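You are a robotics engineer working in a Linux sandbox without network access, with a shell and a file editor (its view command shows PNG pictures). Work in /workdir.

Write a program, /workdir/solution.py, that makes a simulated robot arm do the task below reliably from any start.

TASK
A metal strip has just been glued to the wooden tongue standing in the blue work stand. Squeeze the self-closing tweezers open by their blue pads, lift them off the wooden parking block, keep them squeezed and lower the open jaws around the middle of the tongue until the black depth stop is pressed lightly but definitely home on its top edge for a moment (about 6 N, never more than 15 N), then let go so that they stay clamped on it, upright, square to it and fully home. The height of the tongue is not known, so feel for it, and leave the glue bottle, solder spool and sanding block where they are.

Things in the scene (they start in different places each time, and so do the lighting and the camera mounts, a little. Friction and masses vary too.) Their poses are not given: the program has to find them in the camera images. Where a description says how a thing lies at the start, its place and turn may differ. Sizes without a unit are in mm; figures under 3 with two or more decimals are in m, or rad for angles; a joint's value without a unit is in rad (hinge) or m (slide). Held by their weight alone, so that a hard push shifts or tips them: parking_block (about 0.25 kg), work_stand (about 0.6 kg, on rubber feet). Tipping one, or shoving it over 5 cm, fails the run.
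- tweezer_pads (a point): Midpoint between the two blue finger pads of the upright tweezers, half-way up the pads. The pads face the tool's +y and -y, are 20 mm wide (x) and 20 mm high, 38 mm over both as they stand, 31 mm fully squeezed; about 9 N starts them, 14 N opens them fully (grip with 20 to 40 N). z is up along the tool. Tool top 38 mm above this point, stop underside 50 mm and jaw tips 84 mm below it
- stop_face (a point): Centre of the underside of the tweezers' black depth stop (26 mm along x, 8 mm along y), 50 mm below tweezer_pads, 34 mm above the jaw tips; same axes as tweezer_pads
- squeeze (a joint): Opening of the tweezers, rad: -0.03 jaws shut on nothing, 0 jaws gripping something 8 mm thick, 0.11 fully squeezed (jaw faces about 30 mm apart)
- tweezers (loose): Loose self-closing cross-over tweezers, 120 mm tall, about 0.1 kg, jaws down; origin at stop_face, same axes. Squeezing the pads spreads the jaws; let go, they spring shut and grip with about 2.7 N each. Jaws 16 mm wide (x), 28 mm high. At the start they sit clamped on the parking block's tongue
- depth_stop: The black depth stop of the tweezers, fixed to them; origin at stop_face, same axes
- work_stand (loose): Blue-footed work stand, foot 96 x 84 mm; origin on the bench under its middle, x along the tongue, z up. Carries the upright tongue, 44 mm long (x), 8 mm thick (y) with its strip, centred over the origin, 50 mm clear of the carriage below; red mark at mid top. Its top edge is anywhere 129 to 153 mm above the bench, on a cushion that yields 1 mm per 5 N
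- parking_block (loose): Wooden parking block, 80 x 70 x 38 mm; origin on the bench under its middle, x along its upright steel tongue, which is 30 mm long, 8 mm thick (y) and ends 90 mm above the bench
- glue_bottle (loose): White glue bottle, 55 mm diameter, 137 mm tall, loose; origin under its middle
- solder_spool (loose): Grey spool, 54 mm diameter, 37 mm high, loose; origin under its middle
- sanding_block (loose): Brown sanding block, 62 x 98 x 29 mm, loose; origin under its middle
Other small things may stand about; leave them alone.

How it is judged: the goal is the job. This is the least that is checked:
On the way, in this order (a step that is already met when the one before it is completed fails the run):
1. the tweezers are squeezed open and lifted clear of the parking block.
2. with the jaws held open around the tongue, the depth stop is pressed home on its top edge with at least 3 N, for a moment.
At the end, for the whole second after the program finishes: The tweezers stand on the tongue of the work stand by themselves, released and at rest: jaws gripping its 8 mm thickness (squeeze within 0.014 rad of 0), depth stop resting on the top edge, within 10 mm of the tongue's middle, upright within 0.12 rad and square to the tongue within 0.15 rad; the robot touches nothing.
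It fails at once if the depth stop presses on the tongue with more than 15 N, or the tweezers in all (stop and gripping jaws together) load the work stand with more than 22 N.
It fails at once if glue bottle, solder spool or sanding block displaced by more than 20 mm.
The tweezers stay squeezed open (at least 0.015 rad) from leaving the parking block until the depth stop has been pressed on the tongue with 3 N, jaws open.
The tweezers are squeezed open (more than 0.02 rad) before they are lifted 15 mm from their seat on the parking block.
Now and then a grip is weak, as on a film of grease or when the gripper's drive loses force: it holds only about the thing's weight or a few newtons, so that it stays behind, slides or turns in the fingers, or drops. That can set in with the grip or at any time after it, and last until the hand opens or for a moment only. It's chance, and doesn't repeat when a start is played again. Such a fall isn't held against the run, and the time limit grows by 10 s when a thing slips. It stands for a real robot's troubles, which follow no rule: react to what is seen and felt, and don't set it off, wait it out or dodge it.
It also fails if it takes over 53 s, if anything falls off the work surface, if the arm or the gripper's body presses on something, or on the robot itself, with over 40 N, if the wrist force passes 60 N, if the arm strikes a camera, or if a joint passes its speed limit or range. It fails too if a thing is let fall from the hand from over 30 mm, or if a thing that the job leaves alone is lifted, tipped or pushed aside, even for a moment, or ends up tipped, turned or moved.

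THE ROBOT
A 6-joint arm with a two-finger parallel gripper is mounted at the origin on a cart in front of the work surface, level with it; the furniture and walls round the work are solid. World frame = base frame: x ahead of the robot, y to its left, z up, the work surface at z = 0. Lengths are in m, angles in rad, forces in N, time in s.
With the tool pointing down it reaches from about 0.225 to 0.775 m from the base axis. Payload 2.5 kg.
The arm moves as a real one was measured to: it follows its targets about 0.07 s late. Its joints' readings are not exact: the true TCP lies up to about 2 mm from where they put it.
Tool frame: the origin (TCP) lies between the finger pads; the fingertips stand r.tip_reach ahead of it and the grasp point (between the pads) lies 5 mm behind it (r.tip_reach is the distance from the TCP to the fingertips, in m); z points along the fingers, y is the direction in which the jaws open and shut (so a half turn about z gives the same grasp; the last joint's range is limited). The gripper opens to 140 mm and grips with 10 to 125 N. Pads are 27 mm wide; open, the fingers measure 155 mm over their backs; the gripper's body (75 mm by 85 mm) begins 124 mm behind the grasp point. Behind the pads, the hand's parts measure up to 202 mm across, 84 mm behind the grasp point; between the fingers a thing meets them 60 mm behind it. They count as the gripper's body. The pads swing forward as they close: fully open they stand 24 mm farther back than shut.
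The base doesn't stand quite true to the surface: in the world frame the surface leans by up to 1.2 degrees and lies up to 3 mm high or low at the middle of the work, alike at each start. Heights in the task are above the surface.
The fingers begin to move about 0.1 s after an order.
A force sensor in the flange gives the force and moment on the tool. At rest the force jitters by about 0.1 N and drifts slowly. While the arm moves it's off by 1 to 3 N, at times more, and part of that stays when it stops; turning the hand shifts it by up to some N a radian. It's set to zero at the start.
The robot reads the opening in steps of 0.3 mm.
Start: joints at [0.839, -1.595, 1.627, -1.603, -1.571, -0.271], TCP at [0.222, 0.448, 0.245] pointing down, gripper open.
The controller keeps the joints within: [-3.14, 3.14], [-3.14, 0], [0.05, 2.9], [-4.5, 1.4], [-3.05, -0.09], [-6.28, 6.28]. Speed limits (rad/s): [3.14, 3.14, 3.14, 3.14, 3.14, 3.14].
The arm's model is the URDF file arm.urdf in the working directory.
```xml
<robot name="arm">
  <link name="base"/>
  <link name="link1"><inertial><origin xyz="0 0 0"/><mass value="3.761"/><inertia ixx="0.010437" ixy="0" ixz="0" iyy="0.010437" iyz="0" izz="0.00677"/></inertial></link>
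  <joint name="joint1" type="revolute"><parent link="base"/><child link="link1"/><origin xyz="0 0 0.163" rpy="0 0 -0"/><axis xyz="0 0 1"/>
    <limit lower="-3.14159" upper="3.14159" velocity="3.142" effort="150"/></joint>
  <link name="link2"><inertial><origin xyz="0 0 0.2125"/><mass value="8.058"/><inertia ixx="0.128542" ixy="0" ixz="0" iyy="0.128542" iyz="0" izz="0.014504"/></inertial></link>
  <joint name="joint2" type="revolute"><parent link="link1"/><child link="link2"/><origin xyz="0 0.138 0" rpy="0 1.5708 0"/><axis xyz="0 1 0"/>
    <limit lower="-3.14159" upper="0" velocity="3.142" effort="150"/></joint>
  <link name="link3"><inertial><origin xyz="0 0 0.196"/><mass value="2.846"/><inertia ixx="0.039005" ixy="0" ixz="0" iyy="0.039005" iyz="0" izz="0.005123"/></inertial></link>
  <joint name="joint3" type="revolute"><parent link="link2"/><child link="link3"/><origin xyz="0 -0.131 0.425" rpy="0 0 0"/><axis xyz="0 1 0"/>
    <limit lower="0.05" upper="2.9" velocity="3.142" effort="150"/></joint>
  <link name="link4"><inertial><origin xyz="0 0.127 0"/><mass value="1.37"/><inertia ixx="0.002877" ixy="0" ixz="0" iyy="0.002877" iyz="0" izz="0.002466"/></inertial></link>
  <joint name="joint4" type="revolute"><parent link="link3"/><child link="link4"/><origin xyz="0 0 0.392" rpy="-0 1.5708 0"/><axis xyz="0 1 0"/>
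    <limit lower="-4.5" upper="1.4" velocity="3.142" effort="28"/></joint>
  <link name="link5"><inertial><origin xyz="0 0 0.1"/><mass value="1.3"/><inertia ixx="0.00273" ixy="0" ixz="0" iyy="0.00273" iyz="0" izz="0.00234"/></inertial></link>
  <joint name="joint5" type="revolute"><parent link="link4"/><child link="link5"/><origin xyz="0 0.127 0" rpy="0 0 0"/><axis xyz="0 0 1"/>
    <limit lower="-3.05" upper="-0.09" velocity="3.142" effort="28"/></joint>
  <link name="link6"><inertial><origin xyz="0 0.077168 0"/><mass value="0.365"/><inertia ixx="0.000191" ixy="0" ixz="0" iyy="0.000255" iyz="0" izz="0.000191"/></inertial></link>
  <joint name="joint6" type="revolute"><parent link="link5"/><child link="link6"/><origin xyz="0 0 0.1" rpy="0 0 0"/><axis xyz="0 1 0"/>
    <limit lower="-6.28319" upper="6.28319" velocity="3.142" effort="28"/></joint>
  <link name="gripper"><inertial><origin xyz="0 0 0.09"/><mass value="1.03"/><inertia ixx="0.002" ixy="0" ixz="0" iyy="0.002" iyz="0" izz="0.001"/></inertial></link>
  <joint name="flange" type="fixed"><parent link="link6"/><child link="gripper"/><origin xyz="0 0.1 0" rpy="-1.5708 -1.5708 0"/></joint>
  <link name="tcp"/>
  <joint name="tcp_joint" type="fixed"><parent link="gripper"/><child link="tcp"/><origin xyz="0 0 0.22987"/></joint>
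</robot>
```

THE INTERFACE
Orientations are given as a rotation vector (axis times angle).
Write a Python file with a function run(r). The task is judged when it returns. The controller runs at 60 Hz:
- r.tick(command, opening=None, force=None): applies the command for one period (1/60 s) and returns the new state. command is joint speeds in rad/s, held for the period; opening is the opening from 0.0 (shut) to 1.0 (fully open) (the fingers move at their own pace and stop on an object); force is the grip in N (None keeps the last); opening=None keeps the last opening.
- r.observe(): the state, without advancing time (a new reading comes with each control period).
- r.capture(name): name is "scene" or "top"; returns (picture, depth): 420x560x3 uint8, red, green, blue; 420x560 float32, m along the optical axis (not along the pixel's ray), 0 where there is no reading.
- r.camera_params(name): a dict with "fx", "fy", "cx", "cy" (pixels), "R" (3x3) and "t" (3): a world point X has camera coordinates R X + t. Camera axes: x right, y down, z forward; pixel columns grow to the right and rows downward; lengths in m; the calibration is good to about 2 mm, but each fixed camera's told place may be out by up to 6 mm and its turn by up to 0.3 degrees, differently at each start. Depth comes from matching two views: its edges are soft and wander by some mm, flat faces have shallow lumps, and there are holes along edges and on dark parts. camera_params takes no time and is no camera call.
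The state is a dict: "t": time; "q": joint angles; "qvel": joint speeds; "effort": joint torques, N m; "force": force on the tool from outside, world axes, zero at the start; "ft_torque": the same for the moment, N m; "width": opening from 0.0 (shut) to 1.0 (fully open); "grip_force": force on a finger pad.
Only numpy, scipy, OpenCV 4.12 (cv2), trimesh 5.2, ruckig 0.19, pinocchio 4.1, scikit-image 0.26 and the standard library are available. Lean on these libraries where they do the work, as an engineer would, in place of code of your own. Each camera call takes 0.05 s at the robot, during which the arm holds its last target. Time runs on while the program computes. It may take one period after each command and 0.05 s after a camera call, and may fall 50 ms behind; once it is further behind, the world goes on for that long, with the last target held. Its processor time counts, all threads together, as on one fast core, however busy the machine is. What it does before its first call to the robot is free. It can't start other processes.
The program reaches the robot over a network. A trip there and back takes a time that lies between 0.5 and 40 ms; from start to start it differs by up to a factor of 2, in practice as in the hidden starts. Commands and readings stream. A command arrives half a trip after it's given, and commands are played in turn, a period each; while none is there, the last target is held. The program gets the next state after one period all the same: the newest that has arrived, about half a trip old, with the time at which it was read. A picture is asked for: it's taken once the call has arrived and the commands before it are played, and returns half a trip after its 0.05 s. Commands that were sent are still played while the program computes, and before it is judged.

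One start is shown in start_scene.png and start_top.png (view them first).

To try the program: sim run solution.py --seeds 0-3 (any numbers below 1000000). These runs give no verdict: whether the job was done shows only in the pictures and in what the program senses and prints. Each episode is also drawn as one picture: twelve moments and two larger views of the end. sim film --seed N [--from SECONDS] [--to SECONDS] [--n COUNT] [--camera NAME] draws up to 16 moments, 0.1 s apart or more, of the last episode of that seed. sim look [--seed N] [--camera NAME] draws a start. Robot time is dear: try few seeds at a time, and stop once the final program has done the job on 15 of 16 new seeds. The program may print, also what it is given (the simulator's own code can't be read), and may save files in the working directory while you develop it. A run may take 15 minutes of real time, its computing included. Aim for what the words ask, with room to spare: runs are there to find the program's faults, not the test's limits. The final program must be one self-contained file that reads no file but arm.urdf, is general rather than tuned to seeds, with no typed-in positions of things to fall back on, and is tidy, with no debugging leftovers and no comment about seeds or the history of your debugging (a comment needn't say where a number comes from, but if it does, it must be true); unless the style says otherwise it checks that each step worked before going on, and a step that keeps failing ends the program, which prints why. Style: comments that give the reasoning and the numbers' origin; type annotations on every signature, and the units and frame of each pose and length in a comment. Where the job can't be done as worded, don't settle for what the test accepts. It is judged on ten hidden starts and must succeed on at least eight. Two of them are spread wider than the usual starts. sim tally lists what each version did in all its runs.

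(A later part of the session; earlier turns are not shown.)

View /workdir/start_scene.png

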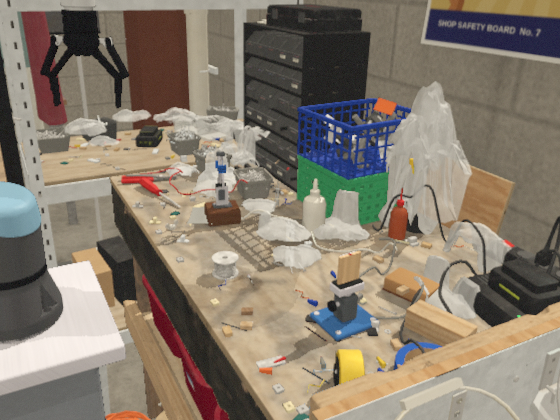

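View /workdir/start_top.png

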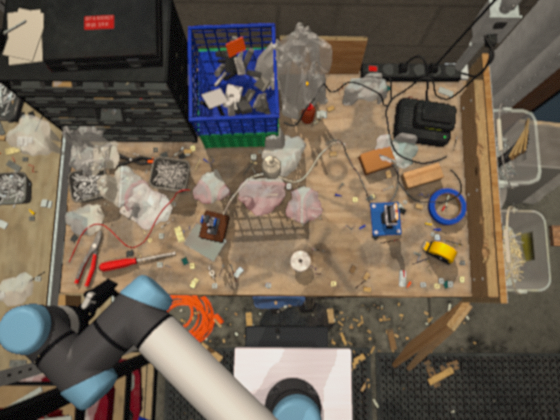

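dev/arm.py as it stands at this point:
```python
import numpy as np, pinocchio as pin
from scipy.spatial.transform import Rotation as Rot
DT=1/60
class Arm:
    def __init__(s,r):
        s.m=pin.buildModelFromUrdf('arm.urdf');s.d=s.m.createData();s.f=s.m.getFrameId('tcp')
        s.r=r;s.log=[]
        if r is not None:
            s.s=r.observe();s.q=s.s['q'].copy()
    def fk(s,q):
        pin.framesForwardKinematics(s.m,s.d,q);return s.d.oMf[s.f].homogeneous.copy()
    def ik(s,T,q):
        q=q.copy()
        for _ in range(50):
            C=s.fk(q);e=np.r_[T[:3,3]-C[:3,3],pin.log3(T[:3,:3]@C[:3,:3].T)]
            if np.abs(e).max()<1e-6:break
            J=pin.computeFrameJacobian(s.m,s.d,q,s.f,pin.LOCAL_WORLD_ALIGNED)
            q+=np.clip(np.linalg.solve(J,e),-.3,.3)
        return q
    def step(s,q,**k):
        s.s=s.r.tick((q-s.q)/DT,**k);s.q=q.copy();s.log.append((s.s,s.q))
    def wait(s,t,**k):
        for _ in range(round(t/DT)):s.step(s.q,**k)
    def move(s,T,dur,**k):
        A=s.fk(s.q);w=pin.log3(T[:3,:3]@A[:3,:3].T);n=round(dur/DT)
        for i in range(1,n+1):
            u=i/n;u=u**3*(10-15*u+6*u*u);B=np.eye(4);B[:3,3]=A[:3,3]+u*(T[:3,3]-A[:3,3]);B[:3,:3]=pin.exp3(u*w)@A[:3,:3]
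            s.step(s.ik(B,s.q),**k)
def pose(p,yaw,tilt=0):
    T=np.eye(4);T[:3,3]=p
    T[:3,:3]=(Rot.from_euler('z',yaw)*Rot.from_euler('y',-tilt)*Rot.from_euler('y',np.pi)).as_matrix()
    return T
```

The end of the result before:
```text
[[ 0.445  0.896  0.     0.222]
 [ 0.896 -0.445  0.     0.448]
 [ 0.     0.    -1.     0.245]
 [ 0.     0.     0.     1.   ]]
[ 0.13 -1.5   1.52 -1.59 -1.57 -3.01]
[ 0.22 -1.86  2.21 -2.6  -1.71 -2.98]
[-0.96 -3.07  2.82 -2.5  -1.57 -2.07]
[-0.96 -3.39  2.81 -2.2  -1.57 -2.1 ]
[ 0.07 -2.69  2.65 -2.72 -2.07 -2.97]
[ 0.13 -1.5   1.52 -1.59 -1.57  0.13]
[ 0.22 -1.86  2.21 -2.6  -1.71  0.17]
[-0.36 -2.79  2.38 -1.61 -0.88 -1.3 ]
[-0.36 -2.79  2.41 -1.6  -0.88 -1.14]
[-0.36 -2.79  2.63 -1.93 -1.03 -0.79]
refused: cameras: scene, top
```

```bash
cd /workdir; python3 - <<'E'
s=open('dev/arm.py').read()
s=s[:s.index('def pose')]+'''def pose(p,yaw,tilt=(0,0,0)):
    T=np.eye(4);T[:3,3]=p
    T[:3,:3]=(Rot.from_rotvec(tilt)*Rot.from_euler('z',yaw)*Rot.from_euler('x',np.pi)).as_matrix()
    return T
'''
open('dev/arm.py','w').write(s)
open('dev/p1.py','w').write(s+'''
import pickle,time
def run(r):
    a=Arm(r);d={'shots':[]}
    for n in('scene','top'):d[n+'_p']=r.camera_params(n)
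    def shot():
        a.wait(.4);d['shots'].append(dict(s=a.s,**{n:r.capture(n) for n in('scene','top')}))
    shot()
    for p,yaw,t,o,dur in (([.5,.2,.22],0,(0,0,0),.5,2),([.5,.2,.22],0,(0,-.6,0),.3,1.5),([.5,.2,.22],0,(0,-.6,0),0,1),([.5,0,.22],np.pi/2,(-.7,0,0),.3,2),([.5,0,.22],np.pi/2,(-.7,0,0),0,1),([.5,-.2,.22],0,(0,-.6,0),.3,2),([.5,-.2,.22],0,(0,0,0),1,1.5)):
        a.move(pose(p,yaw,t),dur,opening=o);shot()
    a.wait(1)
    for v in (.005,.02):
        a.move(pose([.5,-.2,.22-v*1.5],0),2);a.wait(1)
        a.move(pose([.5,-.2,.22],0),2);a.wait(1)
    d['log']=a.log
    pickle.dump(d,open('data/p1.pkl','wb'))
''')
E
sim run dev/p1.py --seeds 0; cat > dev/v1.py <<'E'
import sys;sys.path.insert(0,'dev')
from arm import *
import pickle,cv2
d=pickle.load(open('data/p1.pkl','rb'));a=Arm(None)
rows=[]
for n in('scene','top'):
    p=d[n+'_p'];r=[]
    for s in d['shots'][1:]:
        T=a.fk(s['s']['q']);c=p['R']@T[:3,3]+p['t'];u=int(c[0]/c[2]*p['fx']+p['cx']);v=int(c[1]/c[2]*p['fy']+p['cy'])
        im=cv2.resize(s[n][0][v-55:v+45,u-50:u+50,::-1],None,fx=4,fy=4,interpolation=cv2.INTER_CUBIC);cv2.circle(im,(202,222),3,(0,0,255),-1)
        r.append(im)
    r.append(r[0]*0);rows+=[np.hstack(r[:4]),np.hstack(r[4:])]
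cv2.imwrite('a.png',np.vstack(rows))
for s,q in d['log'][::12]:print(round(s['t'],2),a.fk(s['q'])[:3,3].round(4),(a.fk(s['q'])[:3,3]-a.fk(q)[:3,3]).round(4),s['force'].round(2),s['ft_torque'].round(3),round(s['width'],3),round(s['grip_force'],1))
E
python3 dev/v1.py
```

View /workdir/a.png

```text
seed 0: ran (29.73 s)
  peaks (forces smoothed over 0.04 s; joint_speed as a share of its limit): {'wrist_N': 0.76, 'joint_speed': 0.45}
seed 0 drawn, picture: /workdir/pics/film_7_0.png
1 run
0.01 [0.2223 0.4479 0.2452] [-0. -0.  0.] [-0.4  -0.05  0.07] [-0.002  0.002 -0.006] 1.0 0.0
0.21 [0.2223 0.4479 0.2452] [-0. -0.  0.] [-0.01  0.    0.11] [0.001 0.007 0.009] 1.0 0.0
0.57 [0.2223 0.4479 0.2452] [-0.  0. -0.] [-0.09 -0.5  -0.11] [-0.003  0.011  0.012] 1.0 0.0
0.77 [0.2232 0.4471 0.2451] [-0.0021  0.0019  0.0002] [-0.82  0.58 -0.25] [ 0.067  0.035 -0.008] 0.856 0.0
0.97 [0.2323 0.4389 0.2442] [-0.008   0.0071  0.0007] [-0.94  0.32 -1.02] [ 0.07   0.058 -0.001] 0.508 0.0
1.17 [0.2563 0.4176 0.2421] [-0.0144  0.0129  0.0013] [ 0.3   0.65 -0.51] [0.065 0.045 0.006] 0.501 0.0
1.37 [0.2951 0.383  0.2386] [-0.0194  0.0174  0.0018] [ 1.44  1.83 -1.12] [ 0.027 -0.028 -0.038] 0.501 0.0
1.57 [0.344  0.3394 0.2342] [-0.0215  0.0193  0.002 ] [ 2.72 -1.32 -0.47] [-0.026 -0.103 -0.023] 0.501 0.0
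1.77 [0.3956 0.2933 0.2295] [-0.0203  0.0182  0.0019] [ 5.34 -2.12 -1.4 ] [-0.151 -0.221 -0.042] 0.501 0.0
1.97 [0.4418 0.252  0.2253] [-0.016   0.0143  0.0014] [ 7.6  -5.06 -0.52] [-0.185 -0.287 -0.063] 0.501 0.0
2.17 [0.4759 0.2215 0.2221] [-0.0097  0.0087  0.0008] [ 7.07 -5.9  -0.7 ] [-0.271 -0.295 -0.086] 0.501 0.0
2.37 [0.4946 0.2047 0.2204] [-0.0035  0.0031  0.0002] [ 6.97 -7.14 -1.55] [-0.313 -0.317 -0.089] 0.501 0.0
2.57 [0.4999 0.2    0.2199] [-0.0001  0.     -0.0001] [ 7.78 -7.12 -0.32] [-0.251 -0.28  -0.084] 0.501 0.0
2.77 [0.5  0.2  0.22] [ 0. -0. -0.] [ 7.75 -6.41 -0.59] [-0.238 -0.256 -0.089] 0.501 0.0
3.12 [0.5  0.2  0.22] [ 0. -0. -0.] [ 7.83 -7.12 -0.57] [-0.226 -0.266 -0.085] 0.501 0.0
3.32 [0.5    0.2    0.2199] [ 0.      0.     -0.0001] [ 7.74 -7.02 -0.52] [-0.235 -0.292 -0.101] 0.355 0.0
3.52 [0.5002 0.2    0.2199] [ 0.0002 -0.     -0.0001] [ 6.97 -6.03  0.07] [-0.205 -0.198 -0.085] 0.301 0.0
3.72 [0.5002 0.2    0.22  ] [ 0.0002 -0.     -0.    ] [ 7.38 -6.58  0.51] [-0.226 -0.006 -0.124] 0.301 0.0
3.92 [0.5001 0.2    0.22  ] [ 0.0001 -0.      0.    ] [ 7.11 -6.14  1.87] [-0.197  0.269 -0.139] 0.301 0.0
4.12 [0.5  0.2  0.22] [0. 0. 0.] [ 7.23 -7.45  3.75] [-0.184  0.548 -0.186] 0.301 0.0
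4.32 [0.4999 0.2    0.2199] [-0.0001  0.     -0.0001] [ 6.18 -6.32  3.79] [-0.141  0.807 -0.186] 0.301 0.0
4.52 [0.4998 0.2    0.2199] [-0.0002  0.     -0.0001] [ 5.87 -6.99  4.88] [-0.137  0.833 -0.202] 0.301 0.0
4.72 [0.5  0.2  0.22] [-0.  0. -0.] [ 6.01 -6.71  5.44] [-0.136  0.814 -0.181] 0.301 0.0
4.92 [0.5  0.2  0.22] [-0. -0. -0.] [ 6.24 -6.58  5.53] [-0.138  0.835 -0.216] 0.301 0.0
5.27 [0.5  0.2  0.22] [-0. -0. -0.] [ 6.16 -6.96  5.43] [-0.147  0.819 -0.186] 0.301 0.0
5.47 [0.5  0.2  0.22] [ 0. -0.  0.] [ 5.93 -6.74  5.39] [-0.134  0.812 -0.191] 0.005 0.0
5.67 [0.5  0.2  0.22] [-0. -0. -0.] [ 5.9  -6.9   5.67] [-0.135  0.806 -0.188] 0.0 0.0
5.87 [0.5  0.2  0.22] [-0. -0. -0.] [ 5.92 -6.81  5.56] [-0.137  0.81  -0.193] 0.0 0.0
6.07 [0.5  0.2  0.22] [-0. -0. -0.] [ 6.   -6.89  5.67] [-0.137  0.828 -0.179] 0.0 0.0
6.27 [0.5  0.2  0.22] [-0. -0. -0.] [ 6.02 -7.25  5.27] [-0.156  0.813 -0.199] 0.0 0.0
6.47 [0.5  0.2  0.22] [-0. -0. -0.] [ 5.79 -6.82  5.53] [-0.133  0.814 -0.201] 0.0 0.0
6.82 [0.5    0.1999 0.22  ] [ 0.      0.0003 -0.    ] [ 6.09 -6.73  5.01] [-0.125  0.823 -0.194] 0.0 0.0
7.02 [0.4999 0.1973 0.2199] [-0.0001  0.0035 -0.0001] [ 5.62 -6.28  4.43] [-0.098  0.853 -0.17 ] 0.296 0.0
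7.22 [0.4999 0.1856 0.2198] [-0.0001  0.0081 -0.0002] [ 5.63 -4.35  3.9 ] [-0.066  0.758 -0.132] 0.301 0.0
7.42 [0.5    0.1626 0.22  ] [-0.      0.0123 -0.    ] [ 4.33 -3.99  2.8 ] [-0.028  0.61  -0.106] 0.301 0.0
7.62 [0.5001 0.1304 0.2201] [0.0001 0.0149 0.0001] [ 4.98 -2.07  0.49] [ 0.157  0.333 -0.026] 0.301 0.0
7.82 [0.5002 0.0935 0.2201] [0.0002 0.0152 0.0001] [ 3.1  -1.18 -1.62] [0.376 0.122 0.001] 0.301 0.0
8.02 [0.5001 0.0577 0.22  ] [ 0.0001  0.0132 -0.    ] [ 0.25 -1.35 -3.77] [0.767 0.018 0.021] 0.301 0.0
8.22 [0.5001 0.0284 0.2198] [ 0.0001  0.0094 -0.0002] [-3.23 -0.85 -5.02] [ 1.042  0.038 -0.012] 0.301 0.0
8.42 [0.5    0.0093 0.2199] [-0.      0.0048 -0.0001] [-4.64 -2.28 -5.84] [ 1.215  0.061 -0.054] 0.301 0.0
8.62 [0.5    0.0011 0.2199] [-0.      0.001  -0.0001] [-4.98 -3.67 -6.67] [ 1.27   0.076 -0.089] 0.301 0.0
8.82 [0.5  0.   0.22] [-0.  0. -0.] [-5.27 -2.4  -6.6 ] [ 1.297  0.071 -0.083] 0.301 0.0
9.02 [ 0.5  -0.    0.22] [ 0. -0.  0.] [-4.82 -2.4  -6.1 ] [ 1.284  0.077 -0.08 ] 0.301 0.0
9.37 [ 0.5  -0.    0.22] [ 0. -0.  0.] [-4.62 -2.73 -6.4 ] [ 1.279  0.068 -0.077] 0.301 0.0
9.57 [ 0.5  -0.    0.22] [ 0. -0.  0.] [-4.94 -2.52 -5.95] [ 1.291  0.075 -0.084] 0.005 0.0
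9.77 [ 0.5  -0.    0.22] [ 0. -0.  0.] [-5.38 -2.53 -6.  ] [ 1.281  0.07  -0.074] 0.0 0.0
9.97 [ 0.5  -0.    0.22] [-0. -0. -0.] [-5.22 -2.79 -6.57] [ 1.284  0.053 -0.086] 0.0 0.0
10.17 [ 0.5  -0.    0.22] [ 0. -0.  0.] [-5.34 -2.59 -6.03] [ 1.289  0.082 -0.082] 0.0 0.0
10.37 [ 0.5  -0.    0.22] [ 0. -0.  0.] [-5.32 -2.56 -6.  ] [ 1.289  0.069 -0.074] 0.0 0.0
10.57 [ 0.5  -0.    0.22] [ 0. -0.  0.] [-5.16 -2.89 -6.25] [ 1.291  0.077 -0.065] 0.0 0.0
10.92 [ 5.0e-01 -1.0e-04  2.2e-01] [-0.      0.0003 -0.    ] [-4.81 -2.53 -6.22] [ 1.288  0.079 -0.078] 0.0 0.0
11.12 [ 0.5    -0.0026  0.2199] [-0.      0.0035 -0.0001] [-5.66 -2.65 -6.97] [ 1.348  0.067 -0.076] 0.296 0.0
11.32 [ 0.5    -0.0143  0.2198] [-0.      0.0082 -0.0002] [-3.82 -1.95 -6.3 ] [ 1.256  0.016 -0.022] 0.301 0.0
11.52 [ 0.5    -0.0371  0.2198] [ 0.      0.0125 -0.0002] [-1.47 -0.74 -5.43] [ 1.034 -0.003  0.006] 0.301 0.0
11.72 [ 0.5    -0.0693  0.2199] [ 0.      0.0151 -0.0001] [ 1.48 -1.15 -2.74] [0.693 0.014 0.034] 0.301 0.0
11.92 [ 0.5    -0.1063  0.2199] [ 0.      0.0154 -0.0001] [ 4.88 -1.32  0.1 ] [0.333 0.183 0.005] 0.301 0.0
12.12 [ 0.5    -0.1423  0.22  ] [-0.      0.0133 -0.    ] [ 5.76 -3.48  1.54] [ 0.025  0.429 -0.09 ] 0.301 0.0
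12.32 [ 0.4999 -0.1718  0.2199] [-0.0001  0.0092 -0.0001] [ 6.14 -4.41  3.2 ] [-0.111  0.635 -0.137] 0.301 0.0
12.52 [ 0.4998 -0.1909  0.2199] [-0.0002  0.0046 -0.0001] [ 6.06 -5.62  3.75] [-0.167  0.79  -0.204] 0.301 0.0
12.72 [ 0.4999 -0.1991  0.2199] [-0.0001  0.0008 -0.0001] [ 5.94 -6.5   4.51] [-0.161  0.814 -0.207] 0.301 0.0
12.92 [ 0.5    -0.2001  0.22  ] [-0.     -0.0001 -0.    ] [ 6.56 -6.33  5.15] [-0.121  0.791 -0.207] 0.301 0.0
13.12 [ 0.5  -0.2   0.22] [-0. -0.  0.] [ 6.96 -6.37  5.24] [-0.133  0.794 -0.184] 0.301 0.0
13.47 [ 0.5  -0.2   0.22] [-0.  0. -0.] [ 6.72 -6.02  5.02] [-0.116  0.813 -0.198] 0.301 0.0
13.67 [ 0.4999 -0.2     0.2199] [-0.0001 -0.     -0.0001] [ 6.44 -6.53  4.8 ] [-0.149  0.827 -0.202] 0.623 0.0
13.87 [ 0.4999 -0.2     0.2199] [-0.0001 -0.     -0.0001] [ 5.12 -5.98  5.27] [-0.114  0.73  -0.16 ] 0.981 0.0
14.07 [ 0.4999 -0.2     0.22  ] [-0.0001 -0.      0.    ] [ 6.42 -6.07  3.52] [-0.181  0.49  -0.152] 1.0 0.0
14.27 [ 0.5    -0.2     0.2201] [ 0.     -0.      0.0001] [ 6.4  -7.15  2.01] [-0.204  0.187 -0.123] 1.0 0.0
14.47 [ 0.5001 -0.2     0.22  ] [ 0.0001 -0.      0.    ] [ 7.82 -7.05  1.1 ] [-0.22  -0.076 -0.097] 1.0 0.0
14.67 [ 0.5002 -0.2     0.2199] [ 0.0002  0.     -0.0001] [ 7.8  -6.58 -0.28] [-0.222 -0.272 -0.092] 1.0 0.0
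14.87 [ 0.5001 -0.2     0.2199] [ 0.0001  0.     -0.0001] [ 7.21 -6.51 -0.82] [-0.255 -0.269 -0.086] 1.0 0.0
15.07 [ 0.5  -0.2   0.22] [ 0.  0. -0.] [ 7.18 -6.57 -0.78] [-0.253 -0.255 -0.082] 1.0 0.0
15.43 [ 0.5  -0.2   0.22] [ 0.  0. -0.] [ 7.41 -6.9  -0.34] [-0.247 -0.263 -0.1  ] 1.0 0.0
15.62 [ 0.5  -0.2   0.22] [ 0. -0.  0.] [ 7.43 -6.46 -0.7 ] [-0.247 -0.253 -0.09 ] 1.0 0.0
15.82 [ 0.5  -0.2   0.22] [-0. -0. -0.] [ 7.14 -6.8  -0.81] [-0.241 -0.254 -0.087] 1.0 0.0
16.02 [ 0.5  -0.2   0.22] [ 0. -0.  0.] [ 7.46 -7.06 -0.45] [-0.259 -0.259 -0.082] 1.0 0.0
16.23 [ 0.5  -0.2   0.22] [-0. -0.  0.] [ 7.34 -6.73 -0.76] [-0.231 -0.256 -0.078] 1.0 0.0
16.43 [ 0.5  -0.2   0.22] [-0. -0. -0.] [ 7.24 -6.52 -0.47] [-0.244 -0.24  -0.079] 1.0 0.0
16.62 [ 0.5  -0.2   0.22] [ 0.     -0.      0.0001] [ 7.18 -6.72 -0.56] [-0.249 -0.253 -0.09 ] 1.0 0.0
16.82 [ 0.5    -0.2     0.2197] [ 0.     -0.      0.0002] [ 7.35 -6.8  -0.62] [-0.25  -0.242 -0.09 ] 1.0 0.0
17.02 [ 0.5    -0.2     0.2191] [ 0.     -0.      0.0004] [ 7.17 -7.15 -0.35] [-0.252 -0.238 -0.078] 1.0 0.0
17.23 [ 0.5   -0.2    0.218] [ 0.     -0.      0.0005] [ 7.32 -7.18 -0.27] [-0.231 -0.234 -0.086] 1.0 0.0
17.43 [ 0.5    -0.2     0.2167] [-0.      0.      0.0006] [ 7.19 -7.48 -0.46] [-0.258 -0.258 -0.082] 1.0 0.0
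17.62 [ 0.5    -0.2     0.2153] [0.     0.     0.0005] [ 6.72 -7.64 -1.4 ] [-0.272 -0.23  -0.076] 1.0 0.0
17.82 [ 0.5    -0.2     0.2141] [0.     0.     0.0004] [ 6.85 -6.97 -0.7 ] [-0.246 -0.217 -0.082] 1.0 0.0
18.02 [ 0.5    -0.2     0.2131] [-0.      0.      0.0003] [ 7.47 -6.81 -0.06] [-0.246 -0.231 -0.083] 1.0 0.0
18.23 [ 0.5    -0.2     0.2126] [-0.      0.      0.0001] [ 7.18 -7.16 -0.4 ] [-0.245 -0.249 -0.086] 1.0 0.0
18.43 [ 0.5    -0.2     0.2125] [-0.  0. -0.] [ 7.28 -6.92 -0.16] [-0.261 -0.25  -0.091] 1.0 0.0
18.62 [ 0.5    -0.2     0.2125] [-0.  0. -0.] [ 7.24 -7.1  -0.88] [-0.239 -0.249 -0.062] 1.0 0.0
18.82 [ 0.5    -0.2     0.2125] [-0. -0.  0.] [ 7.44 -7.37 -0.47] [-0.26  -0.24  -0.087] 1.0 0.0
19.02 [ 0.5    -0.2     0.2125] [-0. -0.  0.] [ 7.36 -7.24 -0.66] [-0.263 -0.271 -0.077] 1.0 0.0
19.23 [ 0.5    -0.2     0.2125] [-0. -0. -0.] [ 7.51 -7.2  -0.15] [-0.248 -0.269 -0.086] 1.0 0.0
19.43 [ 0.5    -0.2     0.2125] [0. 0. 0.] [ 7.33 -6.93 -0.34] [-0.245 -0.266 -0.085] 1.0 0.0
19.62 [ 0.5    -0.2     0.2125] [-0.     -0.     -0.0001] [ 7.52 -6.89 -0.54] [-0.273 -0.25  -0.093] 1.0 0.0
19.82 [ 0.5    -0.2     0.2128] [-0.     -0.     -0.0002] [ 7.12 -7.04 -0.43] [-0.253 -0.236 -0.08 ] 1.0 0.0
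20.02 [ 0.5    -0.2     0.2134] [-0.      0.     -0.0004] [ 7.25 -6.64 -0.06] [-0.227 -0.266 -0.08 ] 1.0 0.0
20.23 [ 0.5    -0.2     0.2145] [-0.      0.     -0.0005] [ 7.06 -6.51 -0.44] [-0.25  -0.246 -0.064] 1.0 0.0
20.43 [ 0.5    -0.2     0.2158] [ 0.      0.     -0.0006] [ 7.63 -7.35 -1.01] [-0.254 -0.265 -0.083] 1.0 0.0
20.62 [ 0.5    -0.2     0.2172] [-0.     -0.     -0.0005] [ 8.   -6.58 -0.94] [-0.233 -0.276 -0.096] 1.0 0.0
20.82 [ 0.5    -0.2     0.2184] [ 0.     -0.     -0.0004] [ 7.57 -7.08 -0.21] [-0.244 -0.259 -0.094] 1.0 0.0
21.02 [ 0.5    -0.2     0.2193] [ 0.      0.     -0.0003] [ 7.31 -6.35 -0.51] [-0.242 -0.266 -0.092] 1.0 0.0
21.23 [ 0.5    -0.2     0.2199] [ 0.     -0.     -0.0001] [ 7.77 -6.94 -0.45] [-0.224 -0.247 -0.091] 1.0 0.0
21.43 [ 0.5  -0.2   0.22] [ 0. -0. -0.] [ 7.52 -6.32 -0.23] [-0.227 -0.252 -0.109] 1.0 0.0
21.62 [ 0.5  -0.2   0.22] [ 0. -0.  0.] [ 7.15 -6.51 -0.21] [-0.237 -0.262 -0.084] 1.0 0.0
21.82 [ 0.5  -0.2   0.22] [ 0.  0. -0.] [ 7.49 -6.59 -0.2 ] [-0.225 -0.255 -0.092] 1.0 0.0
22.02 [ 0.5  -0.2   0.22] [-0. -0. -0.] [ 7.51 -6.44 -0.21] [-0.208 -0.247 -0.073] 1.0 0.0
22.23 [ 0.5  -0.2   0.22] [-0. -0. -0.] [ 7.2  -6.35 -0.37] [-0.231 -0.246 -0.078] 1.0 0.0
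22.43 [ 0.5  -0.2   0.22] [ 0.  0. -0.] [ 7.7  -6.36  0.09] [-0.211 -0.251 -0.067] 1.0 0.0
22.62 [ 0.5    -0.2     0.2199] [ 0.     -0.      0.0002] [ 7.51 -6.71 -0.21] [-0.236 -0.266 -0.089] 1.0 0.0
22.82 [ 0.5    -0.2     0.2189] [ 0.     -0.      0.0009] [ 7.56 -5.39 -0.56] [-0.221 -0.26  -0.099] 1.0 0.0
23.02 [ 0.5    -0.2     0.2163] [ 0.     -0.      0.0016] [ 7.18 -7.02  0.3 ] [-0.263 -0.257 -0.076] 1.0 0.0
23.23 [ 0.5    -0.2     0.2121] [ 0.     -0.      0.0021] [ 6.3  -5.9   0.23] [-0.209 -0.234 -0.061] 1.0 0.0
23.43 [ 0.5    -0.2     0.2069] [ 0.     -0.      0.0023] [ 7.53 -6.6   0.07] [-0.234 -0.244 -0.095] 1.0 0.0
23.62 [ 0.5    -0.2     0.2013] [-0.     -0.      0.0022] [ 7.43 -7.58 -0.71] [-0.254 -0.25  -0.079] 1.0 0.0
23.82 [ 0.5    -0.2     0.1963] [-0.      0.      0.0017] [ 7.82 -6.72 -0.01] [-0.234 -0.259 -0.088] 1.0 0.0
24.02 [ 0.5    -0.2     0.1926] [-0.     0.     0.001] [ 7.42 -6.37 -0.98] [-0.24  -0.251 -0.098] 1.0 0.0
24.23 [ 0.5    -0.2     0.1906] [-0.      0.      0.0004] [ 8.33 -6.88  0.04] [-0.256 -0.252 -0.089] 1.0 0.0
24.43 [ 0.5  -0.2   0.19] [-0.  0.  0.] [ 8.06 -7.36  0.05] [-0.272 -0.267 -0.099] 1.0 0.0
24.62 [ 0.5  -0.2   0.19] [-0.  0.  0.] [ 8.24 -7.47  0.  ] [-0.259 -0.27  -0.089] 1.0 0.0
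24.82 [ 0.5  -0.2   0.19] [0. 0. 0.] [ 7.95 -7.18 -0.22] [-0.262 -0.261 -0.096] 1.0 0.0
25.02 [ 0.5  -0.2   0.19] [-0. -0.  0.] [ 8.03 -7.22 -0.2 ] [-0.253 -0.293 -0.095] 1.0 0.0
25.23 [ 0.5  -0.2   0.19] [-0.  0.  0.] [ 7.98 -7.25 -0.18] [-0.245 -0.283 -0.092] 1.0 0.0
25.43 [ 0.5  -0.2   0.19] [-0. -0.  0.] [ 7.71 -7.29 -0.49] [-0.251 -0.276 -0.094] 1.0 0.0
25.62 [ 0.5    -0.2     0.1901] [-0.      0.     -0.0002] [ 7.85 -7.56 -0.01] [-0.266 -0.259 -0.09 ] 1.0 0.0
25.82 [ 0.5    -0.2     0.1911] [-0.      0.     -0.0009] [ 7.3  -7.21 -0.05] [-0.241 -0.276 -0.091] 1.0 0.0
26.02 [ 0.5    -0.2     0.1937] [-0.     -0.     -0.0016] [ 7.22 -6.57  0.51] [-0.224 -0.266 -0.095] 1.0 0.0
26.23 [ 0.5    -0.2     0.1979] [-0.      0.     -0.0021] [ 7.02 -7.09 -0.55] [-0.274 -0.244 -0.078] 1.0 0.0
26.43 [ 0.5    -0.2     0.2031] [-0.      0.     -0.0023] [ 6.8  -7.74 -0.73] [-0.25  -0.236 -0.075] 1.0 0.0
26.62 [ 0.5    -0.2     0.2087] [ 0.     -0.     -0.0022] [ 6.92 -7.67 -1.07] [-0.266 -0.229 -0.079] 1.0 0.0
26.82 [ 0.5    -0.2     0.2137] [ 0.     -0.     -0.0017] [ 7.03 -7.73 -0.56] [-0.27  -0.243 -0.083] 1.0 0.0
27.02 [ 0.5    -0.2     0.2174] [ 0.    -0.    -0.001] [ 7.33 -6.95 -0.65] [-0.238 -0.248 -0.086] 1.0 0.0
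27.23 [ 0.5    -0.2     0.2194] [ 0.     -0.     -0.0004] [ 7.32 -6.25 -0.81] [-0.233 -0.252 -0.088] 1.0 0.0
27.43 [ 0.5  -0.2   0.22] [ 0. -0. -0.] [ 8.07 -6.31 -1.05] [-0.236 -0.292 -0.098] 1.0 0.0
27.62 [ 0.5  -0.2   0.22] [ 0.  0. -0.] [ 8.17 -6.68 -0.78] [-0.232 -0.277 -0.094] 1.0 0.0
27.82 [ 0.5  -0.2   0.22] [-0. -0. -0.] [ 7.71 -6.59 -0.93] [-0.236 -0.283 -0.1  ] 1.0 0.0
28.02 [ 0.5  -0.2   0.22] [ 0. -0.  0.] [ 8.04 -6.52 -1.16] [-0.23  -0.276 -0.098] 1.0 0.0
28.23 [ 0.5  -0.2   0.22] [ 0.  0. -0.] [ 7.97 -6.53 -0.9 ] [-0.237 -0.268 -0.092] 1.0 0.0
```

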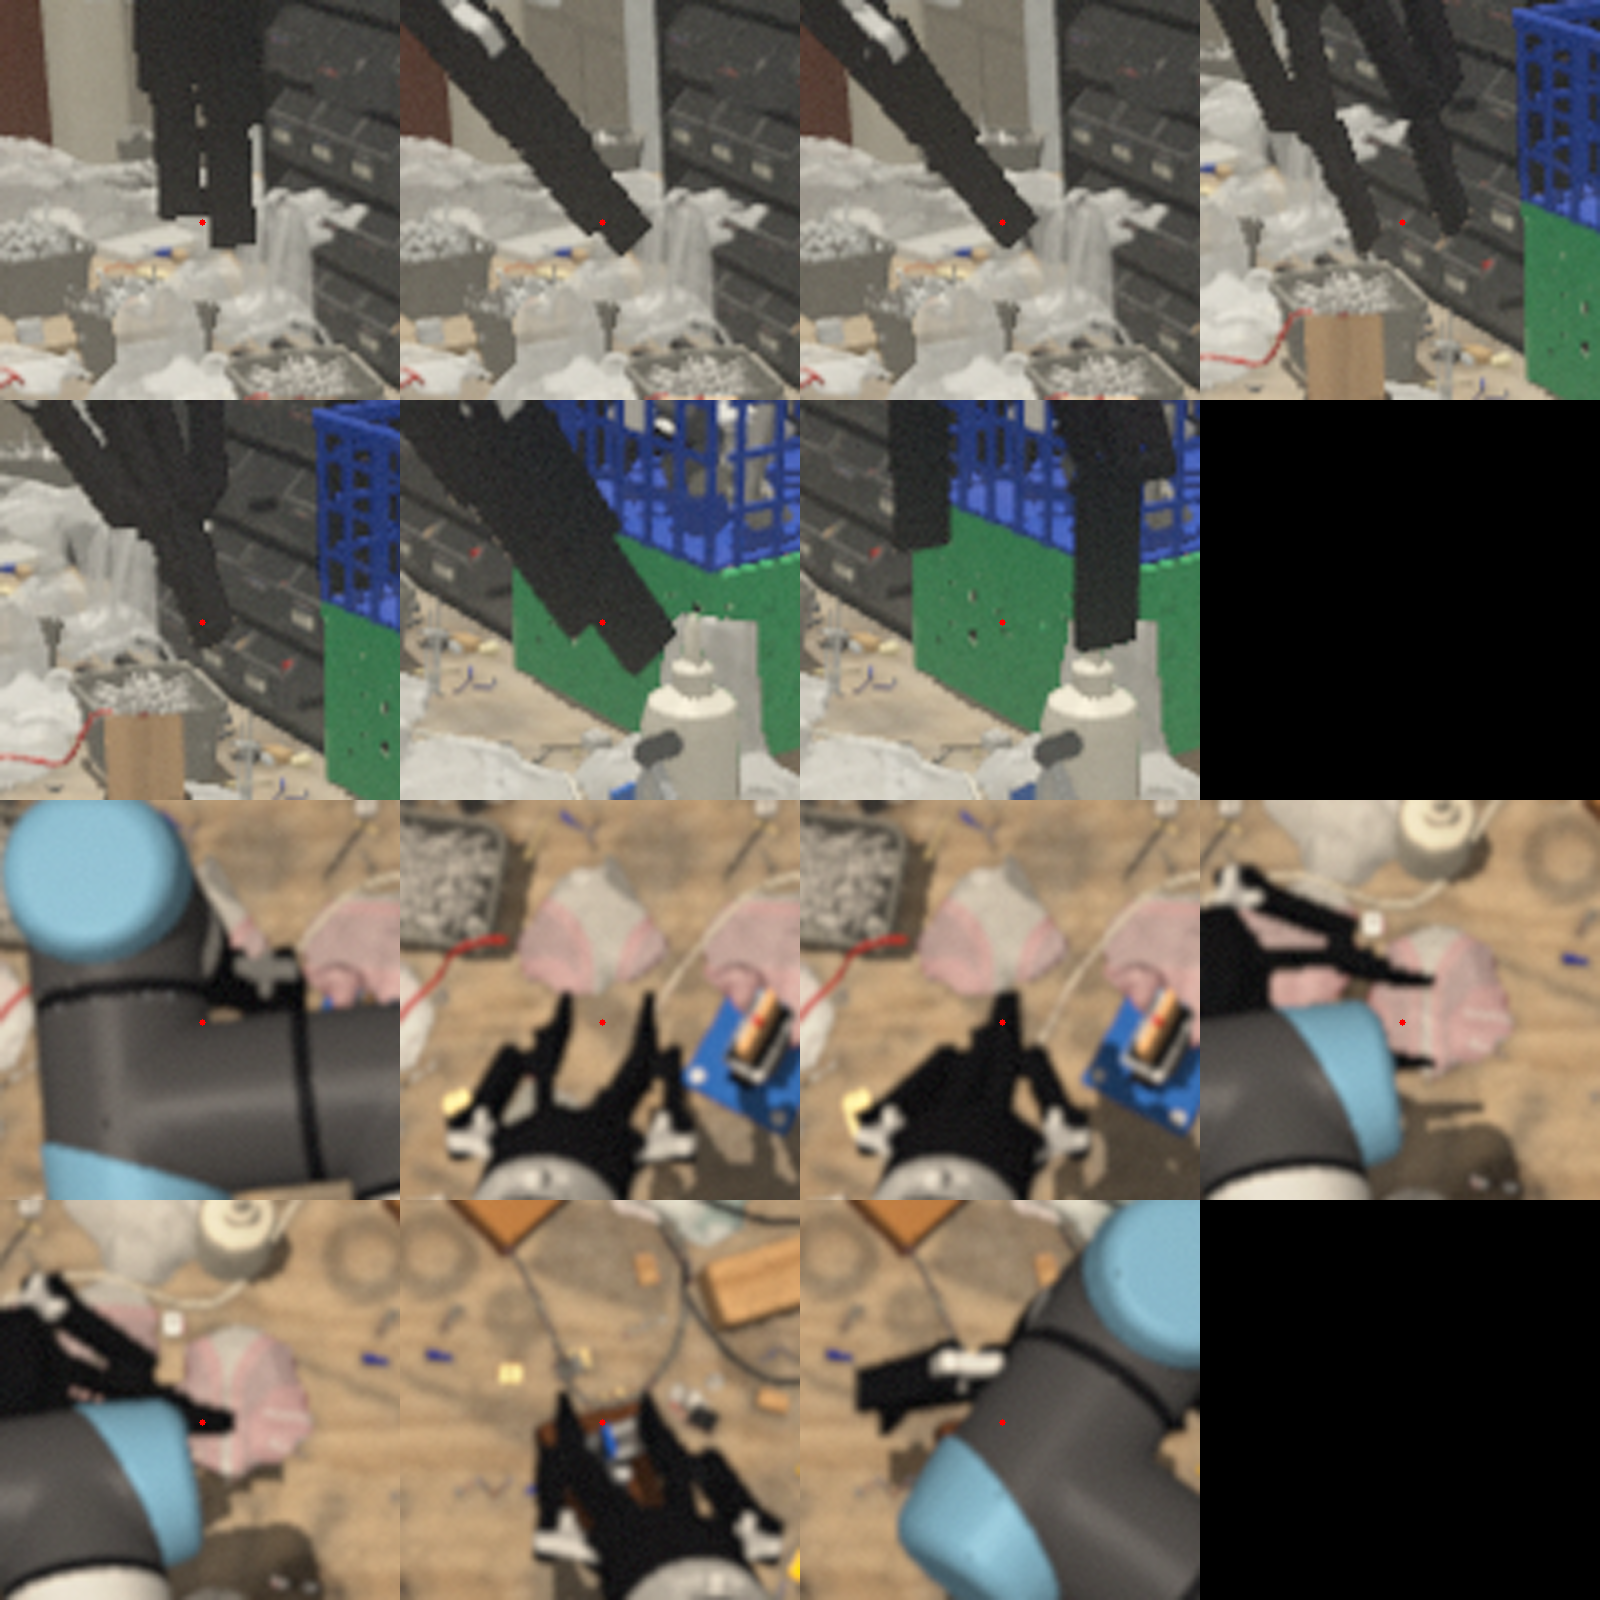

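View /workdir/pics/film_7_0.png

```bash
cd /workdir; cat > dev/z2.py <<'E'
import numpy as np,pickle,glob,cv2
fs=sorted(glob.glob('data/cap_*.pkl'))
o=[]
for i,(x,y) in ((0,(327,275)),(3,(247,243)),(5,(294,232)),(4,(302,297))):
    d=pickle.load(open(fs[i],'rb'));im=np.mean([x[0] for x in d['scene']],0).astype(np.uint8)
    o.append(cv2.resize(im[y-58:y+58,x-30:x+30,::-1],None,fx=8,fy=8,interpolation=cv2.INTER_NEAREST))
cv2.imwrite('b.png',np.hstack(o))
E
python3 dev/z2.py
```

View /workdir/b.png

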